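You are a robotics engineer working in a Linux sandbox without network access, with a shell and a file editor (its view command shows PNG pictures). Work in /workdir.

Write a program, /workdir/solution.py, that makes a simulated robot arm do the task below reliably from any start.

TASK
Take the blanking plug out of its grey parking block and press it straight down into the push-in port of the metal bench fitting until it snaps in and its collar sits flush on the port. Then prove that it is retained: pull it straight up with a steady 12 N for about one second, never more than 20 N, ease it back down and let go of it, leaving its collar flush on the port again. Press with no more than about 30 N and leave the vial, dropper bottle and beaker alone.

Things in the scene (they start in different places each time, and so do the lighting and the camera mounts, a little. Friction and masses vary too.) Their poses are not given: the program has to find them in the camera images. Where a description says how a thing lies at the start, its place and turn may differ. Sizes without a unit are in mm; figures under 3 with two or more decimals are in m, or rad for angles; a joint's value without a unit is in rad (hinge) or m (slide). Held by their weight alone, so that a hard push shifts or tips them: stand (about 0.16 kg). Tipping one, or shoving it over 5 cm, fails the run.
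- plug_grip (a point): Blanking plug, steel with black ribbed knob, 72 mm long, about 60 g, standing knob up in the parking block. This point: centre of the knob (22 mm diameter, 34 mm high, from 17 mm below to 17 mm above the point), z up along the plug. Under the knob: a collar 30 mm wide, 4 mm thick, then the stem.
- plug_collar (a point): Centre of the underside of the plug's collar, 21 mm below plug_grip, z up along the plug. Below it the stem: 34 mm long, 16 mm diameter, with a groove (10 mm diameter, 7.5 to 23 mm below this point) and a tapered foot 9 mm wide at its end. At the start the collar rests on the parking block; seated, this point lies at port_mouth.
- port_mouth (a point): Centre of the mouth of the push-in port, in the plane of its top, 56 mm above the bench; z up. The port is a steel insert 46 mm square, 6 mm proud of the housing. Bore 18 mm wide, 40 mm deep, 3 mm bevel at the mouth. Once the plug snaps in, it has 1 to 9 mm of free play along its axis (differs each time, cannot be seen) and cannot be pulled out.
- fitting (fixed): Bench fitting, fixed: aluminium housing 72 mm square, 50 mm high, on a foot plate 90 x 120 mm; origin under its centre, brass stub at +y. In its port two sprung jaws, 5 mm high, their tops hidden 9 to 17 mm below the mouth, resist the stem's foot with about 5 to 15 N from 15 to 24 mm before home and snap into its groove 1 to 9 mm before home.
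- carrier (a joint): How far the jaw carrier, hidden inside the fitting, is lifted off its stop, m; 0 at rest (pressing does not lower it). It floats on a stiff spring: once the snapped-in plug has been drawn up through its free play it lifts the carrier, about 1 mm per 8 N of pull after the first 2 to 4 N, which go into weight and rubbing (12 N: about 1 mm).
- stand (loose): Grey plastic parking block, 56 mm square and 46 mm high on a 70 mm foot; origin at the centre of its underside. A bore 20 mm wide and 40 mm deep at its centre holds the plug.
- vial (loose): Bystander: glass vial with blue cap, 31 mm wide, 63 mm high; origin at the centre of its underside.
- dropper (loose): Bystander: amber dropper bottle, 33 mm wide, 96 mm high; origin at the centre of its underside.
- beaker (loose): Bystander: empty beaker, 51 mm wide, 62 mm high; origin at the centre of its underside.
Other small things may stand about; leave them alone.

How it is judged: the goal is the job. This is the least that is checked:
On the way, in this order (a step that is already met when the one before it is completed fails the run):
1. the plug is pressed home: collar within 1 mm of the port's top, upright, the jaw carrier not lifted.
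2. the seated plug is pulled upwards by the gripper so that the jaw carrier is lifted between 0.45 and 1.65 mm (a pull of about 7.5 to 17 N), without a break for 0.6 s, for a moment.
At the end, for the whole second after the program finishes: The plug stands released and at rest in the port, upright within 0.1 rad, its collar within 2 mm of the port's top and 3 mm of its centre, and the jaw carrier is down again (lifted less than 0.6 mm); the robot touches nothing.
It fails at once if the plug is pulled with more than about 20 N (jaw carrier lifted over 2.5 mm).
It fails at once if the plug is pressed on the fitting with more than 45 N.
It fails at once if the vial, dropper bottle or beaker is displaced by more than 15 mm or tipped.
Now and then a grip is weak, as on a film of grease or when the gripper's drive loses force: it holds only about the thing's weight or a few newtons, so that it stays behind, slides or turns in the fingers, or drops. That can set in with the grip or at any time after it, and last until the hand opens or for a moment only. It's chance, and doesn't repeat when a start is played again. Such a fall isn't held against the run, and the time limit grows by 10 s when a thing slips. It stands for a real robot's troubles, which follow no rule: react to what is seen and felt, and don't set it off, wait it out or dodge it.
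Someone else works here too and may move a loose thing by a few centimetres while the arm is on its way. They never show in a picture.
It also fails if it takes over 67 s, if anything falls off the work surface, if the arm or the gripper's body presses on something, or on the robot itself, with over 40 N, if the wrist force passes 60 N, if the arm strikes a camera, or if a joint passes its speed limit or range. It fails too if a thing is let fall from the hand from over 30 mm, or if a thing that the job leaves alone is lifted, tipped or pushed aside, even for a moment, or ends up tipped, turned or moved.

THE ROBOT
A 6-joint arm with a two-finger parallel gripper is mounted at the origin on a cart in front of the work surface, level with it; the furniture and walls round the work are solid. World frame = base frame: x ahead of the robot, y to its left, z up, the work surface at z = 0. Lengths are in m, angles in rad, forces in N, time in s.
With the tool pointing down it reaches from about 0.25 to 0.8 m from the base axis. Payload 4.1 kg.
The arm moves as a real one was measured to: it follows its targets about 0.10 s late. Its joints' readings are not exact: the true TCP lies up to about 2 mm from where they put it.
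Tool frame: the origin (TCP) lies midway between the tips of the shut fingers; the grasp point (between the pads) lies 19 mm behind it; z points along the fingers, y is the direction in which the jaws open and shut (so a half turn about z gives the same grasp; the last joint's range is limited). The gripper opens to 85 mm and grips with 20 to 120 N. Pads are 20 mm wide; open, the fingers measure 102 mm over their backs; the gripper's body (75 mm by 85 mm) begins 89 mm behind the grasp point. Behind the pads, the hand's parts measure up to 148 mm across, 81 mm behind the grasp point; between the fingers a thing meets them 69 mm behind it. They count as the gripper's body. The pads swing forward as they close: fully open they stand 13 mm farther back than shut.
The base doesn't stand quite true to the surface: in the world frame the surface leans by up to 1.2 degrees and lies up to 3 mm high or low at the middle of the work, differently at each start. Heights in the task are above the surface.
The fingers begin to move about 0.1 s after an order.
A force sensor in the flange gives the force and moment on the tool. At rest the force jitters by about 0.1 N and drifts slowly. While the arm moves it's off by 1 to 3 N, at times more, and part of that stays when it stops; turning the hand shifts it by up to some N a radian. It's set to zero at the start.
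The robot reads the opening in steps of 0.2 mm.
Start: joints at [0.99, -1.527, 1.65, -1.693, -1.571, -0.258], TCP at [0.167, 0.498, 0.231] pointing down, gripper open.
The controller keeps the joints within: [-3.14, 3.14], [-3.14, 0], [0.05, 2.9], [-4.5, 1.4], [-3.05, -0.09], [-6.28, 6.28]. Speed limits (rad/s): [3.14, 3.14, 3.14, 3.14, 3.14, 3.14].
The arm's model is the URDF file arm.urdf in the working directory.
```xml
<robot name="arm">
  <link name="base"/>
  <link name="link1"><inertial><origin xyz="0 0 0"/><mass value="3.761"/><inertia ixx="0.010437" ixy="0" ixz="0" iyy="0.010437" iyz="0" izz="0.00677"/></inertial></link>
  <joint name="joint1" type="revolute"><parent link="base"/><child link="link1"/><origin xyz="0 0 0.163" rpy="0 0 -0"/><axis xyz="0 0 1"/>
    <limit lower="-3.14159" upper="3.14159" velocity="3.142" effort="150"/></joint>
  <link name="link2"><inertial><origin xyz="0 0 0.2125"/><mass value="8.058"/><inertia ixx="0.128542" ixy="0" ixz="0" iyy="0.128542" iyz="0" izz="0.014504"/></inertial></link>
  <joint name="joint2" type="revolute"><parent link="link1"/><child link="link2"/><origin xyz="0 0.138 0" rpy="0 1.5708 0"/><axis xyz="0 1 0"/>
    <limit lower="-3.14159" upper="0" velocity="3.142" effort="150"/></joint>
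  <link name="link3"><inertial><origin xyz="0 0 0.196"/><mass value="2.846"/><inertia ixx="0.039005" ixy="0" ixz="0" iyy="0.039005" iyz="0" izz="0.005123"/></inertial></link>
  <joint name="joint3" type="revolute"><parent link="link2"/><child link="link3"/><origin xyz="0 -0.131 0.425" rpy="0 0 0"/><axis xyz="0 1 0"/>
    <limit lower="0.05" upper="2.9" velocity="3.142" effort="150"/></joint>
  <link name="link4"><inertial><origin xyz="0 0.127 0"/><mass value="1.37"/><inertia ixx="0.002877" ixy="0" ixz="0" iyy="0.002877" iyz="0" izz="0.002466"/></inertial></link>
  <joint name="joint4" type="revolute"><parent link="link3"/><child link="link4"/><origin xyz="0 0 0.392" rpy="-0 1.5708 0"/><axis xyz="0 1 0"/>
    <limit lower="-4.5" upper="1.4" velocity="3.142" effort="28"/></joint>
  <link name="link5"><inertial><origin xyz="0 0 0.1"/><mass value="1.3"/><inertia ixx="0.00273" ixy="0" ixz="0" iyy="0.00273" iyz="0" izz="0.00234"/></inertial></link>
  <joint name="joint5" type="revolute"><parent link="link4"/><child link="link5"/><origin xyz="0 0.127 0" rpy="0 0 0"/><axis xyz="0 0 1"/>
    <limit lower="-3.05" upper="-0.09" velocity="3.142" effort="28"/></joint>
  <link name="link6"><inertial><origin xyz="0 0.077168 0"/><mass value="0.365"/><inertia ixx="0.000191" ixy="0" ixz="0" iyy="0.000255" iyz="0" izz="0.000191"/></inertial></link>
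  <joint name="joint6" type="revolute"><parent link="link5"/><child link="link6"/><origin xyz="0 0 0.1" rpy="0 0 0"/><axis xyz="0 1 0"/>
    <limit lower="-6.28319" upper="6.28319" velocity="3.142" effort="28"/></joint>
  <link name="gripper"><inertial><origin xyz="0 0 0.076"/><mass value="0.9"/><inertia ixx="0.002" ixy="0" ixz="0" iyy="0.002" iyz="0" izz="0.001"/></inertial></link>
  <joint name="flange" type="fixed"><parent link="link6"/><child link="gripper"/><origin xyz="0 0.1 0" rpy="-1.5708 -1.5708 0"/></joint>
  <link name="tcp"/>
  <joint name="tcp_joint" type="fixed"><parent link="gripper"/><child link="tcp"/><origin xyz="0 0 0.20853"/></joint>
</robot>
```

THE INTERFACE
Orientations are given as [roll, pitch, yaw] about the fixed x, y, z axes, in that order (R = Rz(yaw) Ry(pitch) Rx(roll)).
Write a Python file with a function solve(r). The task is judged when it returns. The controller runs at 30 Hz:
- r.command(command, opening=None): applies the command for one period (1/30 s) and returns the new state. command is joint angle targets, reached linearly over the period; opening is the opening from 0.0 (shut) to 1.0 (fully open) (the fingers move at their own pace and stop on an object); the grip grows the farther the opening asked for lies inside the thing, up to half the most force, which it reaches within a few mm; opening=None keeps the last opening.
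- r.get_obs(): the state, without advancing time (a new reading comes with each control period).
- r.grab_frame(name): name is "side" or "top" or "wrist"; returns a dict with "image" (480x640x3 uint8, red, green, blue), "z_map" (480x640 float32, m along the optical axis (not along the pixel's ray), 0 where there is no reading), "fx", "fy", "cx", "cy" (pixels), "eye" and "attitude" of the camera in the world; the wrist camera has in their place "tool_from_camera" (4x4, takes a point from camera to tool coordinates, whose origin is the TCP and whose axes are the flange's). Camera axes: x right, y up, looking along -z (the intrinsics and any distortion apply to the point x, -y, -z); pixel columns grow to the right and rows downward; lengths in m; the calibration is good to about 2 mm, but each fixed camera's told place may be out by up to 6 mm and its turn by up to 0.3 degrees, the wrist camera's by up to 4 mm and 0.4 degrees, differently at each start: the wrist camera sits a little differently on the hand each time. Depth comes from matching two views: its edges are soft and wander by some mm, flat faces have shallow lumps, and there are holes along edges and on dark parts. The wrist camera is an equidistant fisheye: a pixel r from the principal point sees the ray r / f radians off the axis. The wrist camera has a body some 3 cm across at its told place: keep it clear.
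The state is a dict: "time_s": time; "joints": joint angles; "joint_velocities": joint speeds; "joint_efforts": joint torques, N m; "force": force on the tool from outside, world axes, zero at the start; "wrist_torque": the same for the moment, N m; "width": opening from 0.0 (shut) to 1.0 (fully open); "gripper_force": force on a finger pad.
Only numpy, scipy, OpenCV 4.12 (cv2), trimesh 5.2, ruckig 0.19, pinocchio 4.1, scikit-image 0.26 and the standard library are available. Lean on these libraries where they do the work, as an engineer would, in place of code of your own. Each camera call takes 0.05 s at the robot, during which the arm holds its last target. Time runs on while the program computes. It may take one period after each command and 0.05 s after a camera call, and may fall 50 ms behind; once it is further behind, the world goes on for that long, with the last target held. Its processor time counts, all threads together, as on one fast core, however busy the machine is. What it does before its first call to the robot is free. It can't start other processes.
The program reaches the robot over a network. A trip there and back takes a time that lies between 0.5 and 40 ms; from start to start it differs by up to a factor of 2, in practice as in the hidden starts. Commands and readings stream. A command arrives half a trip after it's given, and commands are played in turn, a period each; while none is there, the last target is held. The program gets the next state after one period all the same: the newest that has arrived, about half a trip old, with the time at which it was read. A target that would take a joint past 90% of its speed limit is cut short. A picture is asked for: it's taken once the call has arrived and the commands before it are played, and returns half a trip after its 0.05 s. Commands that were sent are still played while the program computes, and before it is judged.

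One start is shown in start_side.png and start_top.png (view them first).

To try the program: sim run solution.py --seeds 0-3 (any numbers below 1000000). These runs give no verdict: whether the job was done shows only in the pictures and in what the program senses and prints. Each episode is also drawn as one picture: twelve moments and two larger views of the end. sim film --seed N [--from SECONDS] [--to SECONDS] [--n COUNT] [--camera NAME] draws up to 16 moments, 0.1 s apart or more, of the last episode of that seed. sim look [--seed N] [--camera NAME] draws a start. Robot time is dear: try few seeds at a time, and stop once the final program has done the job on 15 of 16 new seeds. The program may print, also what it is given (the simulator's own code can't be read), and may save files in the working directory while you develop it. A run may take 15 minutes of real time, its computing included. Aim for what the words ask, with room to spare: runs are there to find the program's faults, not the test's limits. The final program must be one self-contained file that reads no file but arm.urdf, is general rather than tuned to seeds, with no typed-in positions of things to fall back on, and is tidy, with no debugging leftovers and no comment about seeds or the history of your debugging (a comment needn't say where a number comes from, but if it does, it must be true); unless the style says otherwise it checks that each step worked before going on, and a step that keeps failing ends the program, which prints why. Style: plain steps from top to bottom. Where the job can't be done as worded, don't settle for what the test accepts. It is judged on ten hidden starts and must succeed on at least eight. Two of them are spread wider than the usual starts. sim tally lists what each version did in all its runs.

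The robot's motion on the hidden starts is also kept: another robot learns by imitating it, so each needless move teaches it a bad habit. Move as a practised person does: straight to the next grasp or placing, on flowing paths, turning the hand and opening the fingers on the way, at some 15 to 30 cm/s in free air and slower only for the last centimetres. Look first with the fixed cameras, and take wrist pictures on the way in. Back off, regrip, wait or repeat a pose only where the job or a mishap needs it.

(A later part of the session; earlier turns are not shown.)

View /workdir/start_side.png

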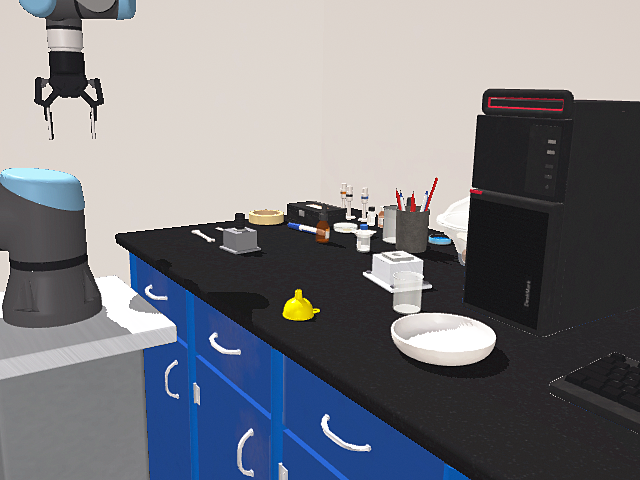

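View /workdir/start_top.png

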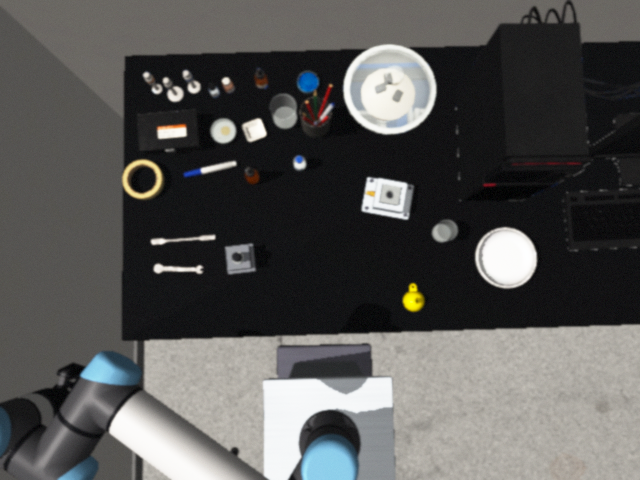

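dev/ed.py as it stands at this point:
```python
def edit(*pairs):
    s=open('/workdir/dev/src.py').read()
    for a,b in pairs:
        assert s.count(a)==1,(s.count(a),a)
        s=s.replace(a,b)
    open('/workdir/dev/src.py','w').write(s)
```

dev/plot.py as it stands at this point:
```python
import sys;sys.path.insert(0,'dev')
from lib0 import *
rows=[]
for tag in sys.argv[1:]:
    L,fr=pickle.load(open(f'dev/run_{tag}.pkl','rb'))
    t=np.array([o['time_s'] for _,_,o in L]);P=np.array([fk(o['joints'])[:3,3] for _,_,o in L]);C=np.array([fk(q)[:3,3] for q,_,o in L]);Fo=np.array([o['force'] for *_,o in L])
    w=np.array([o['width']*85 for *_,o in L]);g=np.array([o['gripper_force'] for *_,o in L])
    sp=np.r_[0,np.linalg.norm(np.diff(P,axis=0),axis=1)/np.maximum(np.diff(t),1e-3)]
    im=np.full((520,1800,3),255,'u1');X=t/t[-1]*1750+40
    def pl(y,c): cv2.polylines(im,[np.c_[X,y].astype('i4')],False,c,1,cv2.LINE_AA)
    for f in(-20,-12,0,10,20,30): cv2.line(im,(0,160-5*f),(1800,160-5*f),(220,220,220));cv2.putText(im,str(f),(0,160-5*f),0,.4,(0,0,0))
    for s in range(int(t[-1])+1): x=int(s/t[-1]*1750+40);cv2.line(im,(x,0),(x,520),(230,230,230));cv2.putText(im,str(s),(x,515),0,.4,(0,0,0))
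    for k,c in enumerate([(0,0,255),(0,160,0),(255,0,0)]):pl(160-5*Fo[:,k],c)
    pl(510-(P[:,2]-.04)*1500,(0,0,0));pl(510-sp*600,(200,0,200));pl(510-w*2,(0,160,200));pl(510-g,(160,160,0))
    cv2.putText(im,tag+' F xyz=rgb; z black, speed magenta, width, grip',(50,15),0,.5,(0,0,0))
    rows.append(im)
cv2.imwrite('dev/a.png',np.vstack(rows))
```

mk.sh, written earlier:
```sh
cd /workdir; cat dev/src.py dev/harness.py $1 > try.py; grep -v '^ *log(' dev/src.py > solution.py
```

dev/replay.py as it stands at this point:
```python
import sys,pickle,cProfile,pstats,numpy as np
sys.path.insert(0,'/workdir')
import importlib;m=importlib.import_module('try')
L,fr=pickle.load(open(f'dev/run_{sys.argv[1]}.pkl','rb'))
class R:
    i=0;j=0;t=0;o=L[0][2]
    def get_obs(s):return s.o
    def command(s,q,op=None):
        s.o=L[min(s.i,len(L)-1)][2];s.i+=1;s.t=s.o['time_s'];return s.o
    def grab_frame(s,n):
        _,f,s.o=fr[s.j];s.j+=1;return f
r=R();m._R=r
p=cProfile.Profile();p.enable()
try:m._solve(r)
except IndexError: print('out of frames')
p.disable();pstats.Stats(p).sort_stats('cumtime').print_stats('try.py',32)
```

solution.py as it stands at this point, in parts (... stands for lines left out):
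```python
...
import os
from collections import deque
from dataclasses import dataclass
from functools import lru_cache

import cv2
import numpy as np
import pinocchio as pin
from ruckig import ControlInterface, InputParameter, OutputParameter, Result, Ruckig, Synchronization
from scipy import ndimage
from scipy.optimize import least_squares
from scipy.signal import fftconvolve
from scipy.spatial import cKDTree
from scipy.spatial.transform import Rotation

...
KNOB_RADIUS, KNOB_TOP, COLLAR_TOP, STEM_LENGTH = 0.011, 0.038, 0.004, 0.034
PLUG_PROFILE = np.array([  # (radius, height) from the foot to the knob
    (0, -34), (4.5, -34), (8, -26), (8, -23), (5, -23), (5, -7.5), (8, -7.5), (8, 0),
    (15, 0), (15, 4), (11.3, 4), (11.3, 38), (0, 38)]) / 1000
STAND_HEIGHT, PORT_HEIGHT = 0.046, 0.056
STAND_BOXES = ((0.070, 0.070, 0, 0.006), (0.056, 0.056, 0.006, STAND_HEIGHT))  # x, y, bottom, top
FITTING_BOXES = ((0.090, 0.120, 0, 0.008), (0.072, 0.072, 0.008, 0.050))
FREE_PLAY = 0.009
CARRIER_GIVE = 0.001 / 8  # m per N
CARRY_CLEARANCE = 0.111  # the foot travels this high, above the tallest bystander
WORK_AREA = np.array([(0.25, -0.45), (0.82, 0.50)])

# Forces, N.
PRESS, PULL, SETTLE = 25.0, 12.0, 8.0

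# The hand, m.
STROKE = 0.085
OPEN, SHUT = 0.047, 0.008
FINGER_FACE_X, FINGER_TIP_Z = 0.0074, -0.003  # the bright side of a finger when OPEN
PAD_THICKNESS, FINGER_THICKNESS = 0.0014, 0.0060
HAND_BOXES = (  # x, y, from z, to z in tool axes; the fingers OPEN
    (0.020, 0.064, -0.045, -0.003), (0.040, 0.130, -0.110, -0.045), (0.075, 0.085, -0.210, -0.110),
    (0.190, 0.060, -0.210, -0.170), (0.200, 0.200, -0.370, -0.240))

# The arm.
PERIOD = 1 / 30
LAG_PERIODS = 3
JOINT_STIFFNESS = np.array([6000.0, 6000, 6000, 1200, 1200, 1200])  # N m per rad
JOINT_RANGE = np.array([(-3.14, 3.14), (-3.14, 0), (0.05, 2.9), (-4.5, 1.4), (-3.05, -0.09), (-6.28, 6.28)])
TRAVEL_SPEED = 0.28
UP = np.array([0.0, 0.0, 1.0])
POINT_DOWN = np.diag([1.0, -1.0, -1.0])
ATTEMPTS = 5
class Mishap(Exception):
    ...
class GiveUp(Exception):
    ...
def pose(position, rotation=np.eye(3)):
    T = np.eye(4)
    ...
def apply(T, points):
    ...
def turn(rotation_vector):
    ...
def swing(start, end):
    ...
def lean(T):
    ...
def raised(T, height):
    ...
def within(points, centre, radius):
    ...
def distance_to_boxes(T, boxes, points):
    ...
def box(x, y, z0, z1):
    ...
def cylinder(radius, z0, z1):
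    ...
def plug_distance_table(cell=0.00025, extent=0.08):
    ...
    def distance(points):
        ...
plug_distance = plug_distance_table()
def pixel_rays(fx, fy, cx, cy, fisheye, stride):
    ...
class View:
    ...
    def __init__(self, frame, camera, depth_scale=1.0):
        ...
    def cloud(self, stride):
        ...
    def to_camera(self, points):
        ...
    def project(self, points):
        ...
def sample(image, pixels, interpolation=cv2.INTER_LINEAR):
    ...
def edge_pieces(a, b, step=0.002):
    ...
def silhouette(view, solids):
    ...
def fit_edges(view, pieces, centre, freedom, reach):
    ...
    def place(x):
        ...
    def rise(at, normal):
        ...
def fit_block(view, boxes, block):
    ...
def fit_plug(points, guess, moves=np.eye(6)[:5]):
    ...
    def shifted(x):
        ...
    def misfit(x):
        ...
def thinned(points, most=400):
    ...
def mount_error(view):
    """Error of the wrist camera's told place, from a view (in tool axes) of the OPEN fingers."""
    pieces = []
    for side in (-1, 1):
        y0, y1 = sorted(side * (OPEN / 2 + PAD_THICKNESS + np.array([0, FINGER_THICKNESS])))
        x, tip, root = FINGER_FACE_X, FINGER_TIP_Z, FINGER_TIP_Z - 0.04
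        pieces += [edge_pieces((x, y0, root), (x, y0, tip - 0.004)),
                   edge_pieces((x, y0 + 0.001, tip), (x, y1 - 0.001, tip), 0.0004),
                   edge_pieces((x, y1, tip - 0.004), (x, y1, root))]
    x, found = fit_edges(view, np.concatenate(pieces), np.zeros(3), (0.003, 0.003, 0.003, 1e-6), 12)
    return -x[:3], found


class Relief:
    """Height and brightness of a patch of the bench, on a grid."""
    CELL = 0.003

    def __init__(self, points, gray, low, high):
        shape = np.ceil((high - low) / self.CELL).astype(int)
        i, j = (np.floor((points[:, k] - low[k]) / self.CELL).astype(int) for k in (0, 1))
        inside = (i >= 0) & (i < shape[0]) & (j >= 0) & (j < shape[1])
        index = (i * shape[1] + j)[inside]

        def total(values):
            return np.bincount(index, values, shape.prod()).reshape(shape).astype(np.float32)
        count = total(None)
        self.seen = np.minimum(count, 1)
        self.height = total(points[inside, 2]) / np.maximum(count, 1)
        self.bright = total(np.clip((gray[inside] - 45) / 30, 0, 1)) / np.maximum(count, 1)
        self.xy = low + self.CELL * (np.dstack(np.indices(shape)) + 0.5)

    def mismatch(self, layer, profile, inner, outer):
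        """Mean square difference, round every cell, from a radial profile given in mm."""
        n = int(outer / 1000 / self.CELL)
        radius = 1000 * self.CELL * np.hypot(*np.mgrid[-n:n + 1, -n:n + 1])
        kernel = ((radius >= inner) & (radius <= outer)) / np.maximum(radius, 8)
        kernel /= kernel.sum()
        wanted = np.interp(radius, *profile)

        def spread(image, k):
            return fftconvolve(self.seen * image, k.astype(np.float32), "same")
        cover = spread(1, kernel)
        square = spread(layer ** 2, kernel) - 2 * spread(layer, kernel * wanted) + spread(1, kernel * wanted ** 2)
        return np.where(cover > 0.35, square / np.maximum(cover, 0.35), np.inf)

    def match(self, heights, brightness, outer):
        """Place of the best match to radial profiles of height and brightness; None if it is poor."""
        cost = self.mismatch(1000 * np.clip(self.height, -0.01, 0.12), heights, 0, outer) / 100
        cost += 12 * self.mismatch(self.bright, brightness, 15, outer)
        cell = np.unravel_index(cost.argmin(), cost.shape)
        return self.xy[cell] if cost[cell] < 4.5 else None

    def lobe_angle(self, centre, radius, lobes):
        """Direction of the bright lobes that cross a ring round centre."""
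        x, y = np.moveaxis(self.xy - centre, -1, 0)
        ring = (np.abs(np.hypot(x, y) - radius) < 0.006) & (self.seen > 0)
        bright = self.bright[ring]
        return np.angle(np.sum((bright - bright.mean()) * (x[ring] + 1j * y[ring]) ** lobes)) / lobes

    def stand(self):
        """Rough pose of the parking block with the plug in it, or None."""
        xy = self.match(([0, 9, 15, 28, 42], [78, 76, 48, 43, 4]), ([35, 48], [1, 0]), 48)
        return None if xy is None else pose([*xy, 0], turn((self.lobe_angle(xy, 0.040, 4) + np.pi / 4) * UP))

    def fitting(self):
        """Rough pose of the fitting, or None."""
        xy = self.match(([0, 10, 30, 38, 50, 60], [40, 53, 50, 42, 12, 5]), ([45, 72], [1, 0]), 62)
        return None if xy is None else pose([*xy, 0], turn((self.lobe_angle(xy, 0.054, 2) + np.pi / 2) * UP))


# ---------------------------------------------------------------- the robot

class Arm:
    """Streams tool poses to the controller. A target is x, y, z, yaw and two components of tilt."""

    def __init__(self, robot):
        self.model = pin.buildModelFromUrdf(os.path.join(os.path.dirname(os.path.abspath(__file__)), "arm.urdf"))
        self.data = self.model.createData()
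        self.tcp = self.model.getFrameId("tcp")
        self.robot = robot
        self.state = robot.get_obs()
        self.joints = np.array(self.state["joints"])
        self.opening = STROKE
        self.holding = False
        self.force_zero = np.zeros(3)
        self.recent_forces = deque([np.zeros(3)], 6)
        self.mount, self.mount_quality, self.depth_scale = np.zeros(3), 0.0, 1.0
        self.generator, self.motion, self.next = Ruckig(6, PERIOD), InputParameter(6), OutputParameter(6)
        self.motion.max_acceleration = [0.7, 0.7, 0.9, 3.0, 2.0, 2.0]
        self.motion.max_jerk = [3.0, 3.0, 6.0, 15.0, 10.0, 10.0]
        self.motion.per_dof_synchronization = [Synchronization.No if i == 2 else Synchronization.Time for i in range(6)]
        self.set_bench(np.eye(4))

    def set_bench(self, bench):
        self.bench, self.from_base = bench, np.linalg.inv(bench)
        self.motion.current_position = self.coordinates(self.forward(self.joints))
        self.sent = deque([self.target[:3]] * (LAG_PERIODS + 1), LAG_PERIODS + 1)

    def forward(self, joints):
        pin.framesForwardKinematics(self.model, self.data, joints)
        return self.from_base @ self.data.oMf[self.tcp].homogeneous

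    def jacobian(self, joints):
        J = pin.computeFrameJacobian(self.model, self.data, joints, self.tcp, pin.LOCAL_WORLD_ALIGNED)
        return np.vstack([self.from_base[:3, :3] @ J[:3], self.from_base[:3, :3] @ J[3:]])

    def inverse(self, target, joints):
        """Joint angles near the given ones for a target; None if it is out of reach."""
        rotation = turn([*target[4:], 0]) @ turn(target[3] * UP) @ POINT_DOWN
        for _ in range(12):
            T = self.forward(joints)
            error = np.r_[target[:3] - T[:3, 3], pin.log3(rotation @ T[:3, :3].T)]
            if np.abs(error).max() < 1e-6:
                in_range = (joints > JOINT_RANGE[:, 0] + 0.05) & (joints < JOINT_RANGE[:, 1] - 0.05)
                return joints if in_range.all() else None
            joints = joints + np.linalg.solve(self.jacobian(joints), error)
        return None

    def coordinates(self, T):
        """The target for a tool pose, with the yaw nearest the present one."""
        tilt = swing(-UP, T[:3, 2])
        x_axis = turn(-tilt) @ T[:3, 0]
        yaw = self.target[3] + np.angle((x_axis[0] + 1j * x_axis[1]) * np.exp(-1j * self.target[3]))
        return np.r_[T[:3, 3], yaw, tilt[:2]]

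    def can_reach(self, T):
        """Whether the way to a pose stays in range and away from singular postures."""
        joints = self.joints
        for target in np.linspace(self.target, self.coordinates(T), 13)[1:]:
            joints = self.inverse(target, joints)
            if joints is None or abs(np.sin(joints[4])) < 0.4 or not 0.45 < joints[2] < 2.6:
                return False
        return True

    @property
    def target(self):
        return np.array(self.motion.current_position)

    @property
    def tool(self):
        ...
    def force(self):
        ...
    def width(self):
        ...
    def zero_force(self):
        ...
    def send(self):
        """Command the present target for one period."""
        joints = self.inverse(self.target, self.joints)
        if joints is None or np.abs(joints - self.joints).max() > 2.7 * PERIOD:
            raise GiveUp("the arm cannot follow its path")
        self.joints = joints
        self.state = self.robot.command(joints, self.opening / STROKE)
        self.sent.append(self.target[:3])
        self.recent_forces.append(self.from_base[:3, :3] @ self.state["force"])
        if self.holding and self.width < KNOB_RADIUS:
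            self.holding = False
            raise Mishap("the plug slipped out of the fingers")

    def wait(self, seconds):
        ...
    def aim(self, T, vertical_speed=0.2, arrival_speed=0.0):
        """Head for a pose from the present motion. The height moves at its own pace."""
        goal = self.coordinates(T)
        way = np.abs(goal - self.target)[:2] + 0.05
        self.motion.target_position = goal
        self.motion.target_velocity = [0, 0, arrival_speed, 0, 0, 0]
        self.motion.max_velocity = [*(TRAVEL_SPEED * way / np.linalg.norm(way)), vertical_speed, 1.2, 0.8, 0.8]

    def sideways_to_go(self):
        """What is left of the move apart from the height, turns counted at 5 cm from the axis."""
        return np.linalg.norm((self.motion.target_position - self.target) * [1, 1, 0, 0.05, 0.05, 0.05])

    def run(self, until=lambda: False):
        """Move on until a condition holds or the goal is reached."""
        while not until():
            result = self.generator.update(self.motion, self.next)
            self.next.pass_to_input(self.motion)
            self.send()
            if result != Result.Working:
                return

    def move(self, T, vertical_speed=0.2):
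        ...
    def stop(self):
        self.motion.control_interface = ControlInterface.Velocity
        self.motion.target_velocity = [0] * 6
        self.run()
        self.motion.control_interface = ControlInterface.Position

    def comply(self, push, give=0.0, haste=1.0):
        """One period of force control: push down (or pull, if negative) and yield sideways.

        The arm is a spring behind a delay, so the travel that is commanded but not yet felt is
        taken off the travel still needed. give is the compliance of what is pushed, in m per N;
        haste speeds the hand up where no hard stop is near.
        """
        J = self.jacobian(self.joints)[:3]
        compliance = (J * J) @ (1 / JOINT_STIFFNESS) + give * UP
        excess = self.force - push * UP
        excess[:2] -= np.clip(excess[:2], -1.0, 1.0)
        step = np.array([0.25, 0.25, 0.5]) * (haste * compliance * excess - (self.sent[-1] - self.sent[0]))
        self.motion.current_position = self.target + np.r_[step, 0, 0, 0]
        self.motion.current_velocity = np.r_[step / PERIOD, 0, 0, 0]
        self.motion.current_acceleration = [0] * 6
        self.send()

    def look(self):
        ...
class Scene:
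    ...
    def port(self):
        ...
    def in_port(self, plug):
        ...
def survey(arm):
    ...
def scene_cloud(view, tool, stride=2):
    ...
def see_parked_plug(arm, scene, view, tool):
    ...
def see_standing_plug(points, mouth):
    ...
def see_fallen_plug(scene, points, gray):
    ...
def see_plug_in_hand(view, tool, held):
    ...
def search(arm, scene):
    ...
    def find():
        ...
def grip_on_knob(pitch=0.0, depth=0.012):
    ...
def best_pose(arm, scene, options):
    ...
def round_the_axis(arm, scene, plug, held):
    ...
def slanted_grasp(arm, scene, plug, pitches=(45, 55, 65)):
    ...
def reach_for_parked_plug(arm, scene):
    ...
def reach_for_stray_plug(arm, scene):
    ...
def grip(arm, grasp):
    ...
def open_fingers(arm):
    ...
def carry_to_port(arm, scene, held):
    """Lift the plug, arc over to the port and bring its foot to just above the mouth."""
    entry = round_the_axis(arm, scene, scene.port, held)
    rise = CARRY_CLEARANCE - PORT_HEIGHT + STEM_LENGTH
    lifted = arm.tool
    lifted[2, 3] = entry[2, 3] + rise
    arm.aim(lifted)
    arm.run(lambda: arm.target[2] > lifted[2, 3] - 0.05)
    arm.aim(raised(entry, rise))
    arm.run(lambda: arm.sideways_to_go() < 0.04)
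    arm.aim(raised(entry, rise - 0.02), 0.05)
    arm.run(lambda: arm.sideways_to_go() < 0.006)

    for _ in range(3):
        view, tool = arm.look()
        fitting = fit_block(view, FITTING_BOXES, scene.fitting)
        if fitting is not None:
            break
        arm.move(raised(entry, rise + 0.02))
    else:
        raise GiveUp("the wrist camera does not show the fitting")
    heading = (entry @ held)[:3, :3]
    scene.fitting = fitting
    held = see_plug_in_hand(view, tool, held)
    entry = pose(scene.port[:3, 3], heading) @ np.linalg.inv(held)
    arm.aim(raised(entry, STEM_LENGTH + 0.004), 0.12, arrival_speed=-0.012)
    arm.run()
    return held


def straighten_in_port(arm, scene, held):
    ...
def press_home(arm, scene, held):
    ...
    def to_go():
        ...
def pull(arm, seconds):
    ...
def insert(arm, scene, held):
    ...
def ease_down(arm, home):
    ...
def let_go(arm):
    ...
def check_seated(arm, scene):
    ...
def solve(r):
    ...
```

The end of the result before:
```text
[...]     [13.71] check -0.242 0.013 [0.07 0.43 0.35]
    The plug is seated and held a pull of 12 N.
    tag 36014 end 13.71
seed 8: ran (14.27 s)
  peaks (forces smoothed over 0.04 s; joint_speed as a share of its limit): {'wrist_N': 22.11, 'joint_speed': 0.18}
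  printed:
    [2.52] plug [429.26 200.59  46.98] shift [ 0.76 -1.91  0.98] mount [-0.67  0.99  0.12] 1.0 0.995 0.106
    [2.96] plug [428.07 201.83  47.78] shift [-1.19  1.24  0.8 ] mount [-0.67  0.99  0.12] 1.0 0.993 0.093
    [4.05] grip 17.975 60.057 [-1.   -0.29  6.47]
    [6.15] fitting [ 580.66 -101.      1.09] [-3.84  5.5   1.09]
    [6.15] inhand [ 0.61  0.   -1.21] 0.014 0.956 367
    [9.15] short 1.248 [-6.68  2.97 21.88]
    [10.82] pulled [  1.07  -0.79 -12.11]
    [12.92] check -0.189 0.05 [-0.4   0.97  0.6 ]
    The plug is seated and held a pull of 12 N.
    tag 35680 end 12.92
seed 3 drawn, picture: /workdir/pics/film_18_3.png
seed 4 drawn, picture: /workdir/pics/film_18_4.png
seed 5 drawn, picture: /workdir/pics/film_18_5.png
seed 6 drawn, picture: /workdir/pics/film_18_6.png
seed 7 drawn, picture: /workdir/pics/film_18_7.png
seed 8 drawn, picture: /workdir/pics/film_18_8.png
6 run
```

```bash
cd /workdir; cat > dev/e2.py <<'E'
from ed import edit
edit((", Ruckig, Synchronization",", Ruckig"),("0.0074, -0.003","0.0082, -0.003"),
('''class Arm:
''','''class Glide:
    """Jerk-limited motion of some of the target's coordinates, which arrive together."""

    def __init__(self, axes, acceleration, jerk):
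        self.axes = axes
        self.generator = Ruckig(len(axes), PERIOD)
        self.motion, self.next = InputParameter(len(axes)), OutputParameter(len(axes))
        self.motion.max_acceleration, self.motion.max_jerk = acceleration, jerk

    def take_over(self, target, velocity):
        self.motion.current_position = target[self.axes]
        self.motion.current_velocity = velocity[self.axes]
        self.motion.current_acceleration = np.zeros(len(self.axes))

    def aim(self, goal, speeds, arrival):
        self.motion.control_interface = ControlInterface.Position
        self.motion.target_position = goal[self.axes]
        self.motion.max_velocity = speeds[self.axes]
        self.motion.target_velocity = arrival[self.axes]

    def brake(self):
        self.motion.control_interface = ControlInterface.Velocity
        self.motion.target_velocity = np.zeros(len(self.axes))

    def advance(self, target):
        """Write the next period's coordinates into target. True while still on the way."""
        result = self.generator.update(self.motion, self.next)
        self.next.pass_to_input(self.motion)
        target[self.axes] = self.next.new_position
        return result == Result.Working


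class Arm:
'''),
('''        self.generator, self.motion, self.next = Ruckig(6, PERIOD), InputParameter(6), OutputParameter(6)
        self.motion.max_acceleration = [0.7, 0.7, 0.9, 3.0, 2.0, 2.0]
        self.motion.max_jerk = [3.0, 3.0, 6.0, 15.0, 10.0, 10.0]
        self.motion.per_dof_synchronization = [Synchronization.No if i == 2 else Synchronization.Time for i in range(6)]
''','''        self.target, self.goal = np.zeros(6), np.zeros(6)
        self.glides = [Glide([0, 1, 3, 4, 5], [0.7, 0.7, 3.0, 2.0, 2.0], [3.0, 3.0, 15.0, 10.0, 10.0]),
                       Glide([2], [0.9], [6.0])]
'''),
('''        self.motion.current_position = self.coordinates(self.forward(self.joints))
        self.sent = deque([self.target[:3]] * (LAG_PERIODS + 1), LAG_PERIODS + 1)
''','''        self.target = self.coordinates(self.forward(self.joints))
        self.sent = deque([self.target[:3].copy()] * (LAG_PERIODS + 1), LAG_PERIODS + 1)
        for glide in self.glides:
            glide.take_over(self.target, np.zeros(6))
'''),
('''    @property
    def target(self):
        return np.array(self.motion.current_position)

''',''),
("self.sent.append(self.target[:3])","self.sent.append(self.target[:3].copy())"),
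('''        goal = self.coordinates(T)
        way = np.abs(goal - self.target)[:2] + 0.05
        self.motion.target_position = goal
        self.motion.target_velocity = [0, 0, arrival_speed, 0, 0, 0]
        self.motion.max_velocity = [*(TRAVEL_SPEED * way / np.linalg.norm(way)), vertical_speed, 1.2, 0.8, 0.8]
''','''        self.goal = self.coordinates(T)
        way = np.abs(self.goal - self.target)[:2] + 0.02
        speeds = np.r_[TRAVEL_SPEED * way / np.linalg.norm(way), vertical_speed, 1.2, 0.8, 0.8]
        for glide in self.glides:
            glide.aim(self.goal, speeds, np.r_[arrival_speed * UP, 0, 0, 0])
'''),
("(self.motion.target_position - self.target)","(self.goal - self.target)"),
('''            result = self.generator.update(self.motion, self.next)
            self.next.pass_to_input(self.motion)
            self.send()
            if result != Result.Working:
''','''            on_the_way = [glide.advance(self.target) for glide in self.glides]
            self.send()
            if not any(on_the_way):
'''),
('''        self.motion.control_interface = ControlInterface.Velocity
        self.motion.target_velocity = [0] * 6
        self.run()
        self.motion.control_interface = ControlInterface.Position
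''','''        for glide in self.glides:
            glide.brake()
        self.run()
'''),
('''        self.motion.current_position = self.target + np.r_[step, 0, 0, 0]
        self.motion.current_velocity = np.r_[step / PERIOD, 0, 0, 0]
        self.motion.current_acceleration = [0] * 6
''','''        self.target[:3] += step
        for glide in self.glides:
            glide.take_over(self.target, np.r_[step / PERIOD, 0, 0, 0])
'''),
('''    arm.aim(raised(entry, STEM_LENGTH + 0.004), 0.12, arrival_speed=-0.012)
    arm.run()
''','''    arm.aim(raised(entry, STEM_LENGTH + 0.004), 0.12, arrival_speed=-0.012)
    arm.run(lambda: arm.target[2] < arm.goal[2] + 0.0005)
'''),
)
E
(cd dev; python3 e2.py)
cat > dev/drop.py <<'E'
_s = dict(t0=None, done=False, delay=None)
def tamper(s, q, op):
    if _s['delay'] is None: _s['delay'] = 0.5 + (s.frames[0][1]['eye'][0]*1e5 % 100)/100*1.3
    if _s['t0'] is None and s.log and s.log[-1][2]['gripper_force'] > 30: _s['t0'] = s.t
    if _s['t0'] and _s['delay'] < s.t - _s['t0'] < _s['delay'] + .4:
        if not _s['done']: print('DROP at', s.t, _s['delay']); _s['done'] = True
        op = 0.33
    return q, op
E
sh dev/mk.sh dev/drop.py; sim run try.py --seeds 10-13
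```

```text
seed 10: stopped at 6.40 s: the program stopped with an error, or used up its computing time (6.4 s, 0.15 s of it while the program computed)
  peaks (forces smoothed over 0.04 s; joint_speed as a share of its limit): {'wrist_N': 5.53, 'joint_speed': 0.18}
  printed:
    Traceback (most recent call last):
      File "/workdir/try.py", line 1004, in solve
        insert(arm, scene, held)
        ~~~~~~^^^^^^^^^^^^^^^^^^
      File "/workdir/try.py", line 943, in insert
        held = carry_to_port(arm, scene, held)
      File "/workdir/try.py", line 889, in carry_to_port
        held = see_plug_in_hand(view, tool, held)
      File "/workdir/try.py", line 681, in see_plug_in_hand
        raise Mishap("the plug is not seen in the hand")
    program.Mishap: the plug is not seen in the hand
    
    During handling of the above exception, another exception occurred:
    
    Traceback (most recent call last):
      File "/workdir/try.py", line 1043, in solve
        try: _solve(_R)
             ~~~~~~^^^^
      File "/workdir/try.py", line 1017, in solve
        let_go(arm)
        ~~~~~~^^^^^
      File "/workdir/try.py", line 968, in let_go
        arm.stop()
        ~~~~~~~~^^
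      File "/workdir/try.py", line 510, in stop
        self.run()
        ~~~~~~~~^^
      File "/workdir/try.py", line 499, in run
        self.send()
        ~~~~~~~~~^^
      File "/workdir/try.py", line 477, in send
        raise Mishap("the plug slipped out of the fingers")
    program.Mishap: the plug slipped out of the fingers
    [2.31] plug [563.61 234.4   49.18] shift [-2.89 -1.1   3.18] mount [ 1.21  2.29 -2.67] 1.0 0.996 0.14
    [2.90] plug [563.15 233.98  47.13] shift [-0.46 -0.41 -2.06] mount [ 1.21  2.29 -2.67] 1.0 1.001 0.101
    [4.03] grip 18.189 60.274 [-0.29  0.06  3.91]
    DROP at 5.7 1.731123919542406
    [6.30] fitting [ 462.79 -147.7     2.13] [-1.71 -2.2   2.13]
    6.4 s: the plug is not seen in the hand.
    tag 37995 end 6.4
seed 11: stopped at 6.18 s: the program stopped with an error, or used up its computing time (6.18 s, 0.08 s of it while the program computed)
  peaks (forces smoothed over 0.04 s; joint_speed as a share of its limit): {'wrist_N': 5.29, 'joint_speed': 0.18}
  printed:
    Traceback (most recent call last):
      File "/workdir/try.py", line 1004, in solve
        insert(arm, scene, held)
        ~~~~~~^^^^^^^^^^^^^^^^^^
      File "/workdir/try.py", line 943, in insert
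        held = carry_to_port(arm, scene, held)
      File "/workdir/try.py", line 889, in carry_to_port
        held = see_plug_in_hand(view, tool, held)
      File "/workdir/try.py", line 681, in see_plug_in_hand
        raise Mishap("the plug is not seen in the hand")
    program.Mishap: the plug is not seen in the hand
    
    During handling of the above exception, another exception occurred:
    
    Traceback (most recent call last):
      File "/workdir/try.py", line 1043, in solve
        try: _solve(_R)
             ~~~~~~^^^^
      File "/workdir/try.py", line 1017, in solve
        let_go(arm)
        ~~~~~~^^^^^
      File "/workdir/try.py", line 968, in let_go
        arm.stop()
        ~~~~~~~~^^
      File "/workdir/try.py", line 510, in stop
        self.run()
        ~~~~~~~~^^
      File "/workdir/try.py", line 499, in run
        self.send()
        ~~~~~~~~~^^
      File "/workdir/try.py", line 477, in send
        raise Mishap("the plug slipped out of the fingers")
    program.Mishap: the plug slipped out of the fingers
    [2.61] plug [651.2  154.74  45.44] shift [ 6.7  -2.76 -0.56] mount [ 2.09 -1.5  -1.92] 1.0 0.998 0.14
    [3.24] plug [649.88 156.21  44.71] shift [-1.32  1.47 -0.73] mount [ 2.09 -1.5  -1.92] 1.0 1.0 0.098
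    [4.38] grip 17.975 60.39 [ 0.2  -0.47  3.27]
    DROP at 5.5083 1.1882010604916942
    [5.94] fitting [570.24 -14.01   0.28] [ 3.74 -0.51  0.28]
    6.0 s: the plug is not seen in the hand.
    tag 33853 end 6.17
seed 12: stopped at 14.13 s: the force at the wrist passed 60 N (14.13 s, 0.91 s of it while the program computed)
  peaks (forces smoothed over 0.04 s; joint_speed as a share of its limit): {'wrist_N': 62.5, 'joint_speed': 0.41}
  printed:
    [2.11] plug [547.83 245.96  48.64] shift [-3.67 -7.54  2.64] mount [-2.1   0.05  1.41] 1.0 1.006 0.14
    [2.71] plug [547.73 245.81  48.43] shift [-0.1  -0.15 -0.22] mount [-2.1   0.05  1.41] 1.0 1.006 0.1
    [3.81] grip 17.975 60.226 [-0.07 -0.19  3.61]
    DROP at 4.8417 1.0734633826855715
    5.5 s: the plug slipped out of the fingers.
    [6.98] found [550.61  16.68  16.78] [ 0.   -0.98  0.2 ]
    [9.68] again [552.37  13.71  15.94] [ 0.03 -0.98  0.21]
    10.7 s: the fingers met something on the way down.
    [12.25] found [552.86  13.84  15.63] [ 0.03 -0.98  0.2 ]
    [13.61] again [552.16  14.31  15.8 ] [ 0.03 -0.98  0.2 ]
    14.1 s: the fingers met something on the way down.
    tag 33444 end 14.1
seed 13: ran (20.27 s, 0.1 s of it while the program computed)
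  peaks (forces smoothed over 0.04 s; joint_speed as a share of its limit): {'wrist_N': 21.85, 'joint_speed': 0.17}
  printed:
    [2.42] plug [609.54 239.78  47.61] shift [-4.96 -4.72  1.61] mount [-0.99 -2.41  1.11] 1.0 1.004 0.138
    [3.02] plug [610.35 240.41  46.64] shift [ 0.81  0.63 -0.97] mount [-0.99 -2.41  1.11] 1.0 1.006 0.099
    [4.15] grip 17.975 60.353 [-0.21 -0.09  3.34]
    DROP at 4.65 0.5379881631456083
    5.3 s: the plug slipped out of the fingers.
    [6.38] found [605.85 241.82  44.1 ] [0. 0. 1.]
    [8.85] grip 18.189 60.556 [ 0.52 -0.64  3.69]
    [10.98] fitting [ 557.98 -101.61    1.33] [-5.52 -4.11  1.33]
    [10.98] inhand [0.49 0.   0.93] 0.015 0.96 223
    [14.41] short -3.184 [-6.11  2.88 21.69]
    [16.38] pulled [  1.24  -0.49 -11.87]
    [18.91] check -0.004 0.038 [-0.98  0.18 -2.88]
    The plug is seated and held a pull of 12 N.
    tag 38803 end 18.91
seed 10 drawn, picture: /workdir/pics/film_22_10.png
seed 11 drawn, picture: /workdir/pics/film_22_11.png
seed 12 drawn, picture: /workdir/pics/film_22_12.png
seed 13 drawn, picture: /workdir/pics/film_22_13.png
4 run
```

```bash
cd /workdir; python3 dev/plot.py 33444 38803; cat > dev/fr.py <<'E'
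import sys,pickle,numpy as np,cv2
L,fr=pickle.load(open(f'dev/run_{sys.argv[1]}.pkl','rb'))
ims=[]
for n,f,o in fr[int(sys.argv[2]) if len(sys.argv)>2 else 0:][:9]:
    im=(255*(f['image'][...,::-1]/255)**.7).astype('u1').copy();cv2.putText(im,f"{n} {o['time_s']:.1f}",(10,30),0,1,(0,0,255),2);ims.append(im)
while len(ims)%3: ims.append(ims[0]*0)
cv2.imwrite('dev/b.png',np.vstack([np.hstack(ims[i:i+3]) for i in range(0,len(ims),3)]))
E
python3 dev/fr.py 33444 3; sim film --seed 12 --from 9 --to 14.1 --n 12 --camera side
```

View /workdir/dev/a.png

View /workdir/dev/b.png

View /workdir/pics/film_22_12.png

```text
picture: /workdir/pics/part_0_12.png
```

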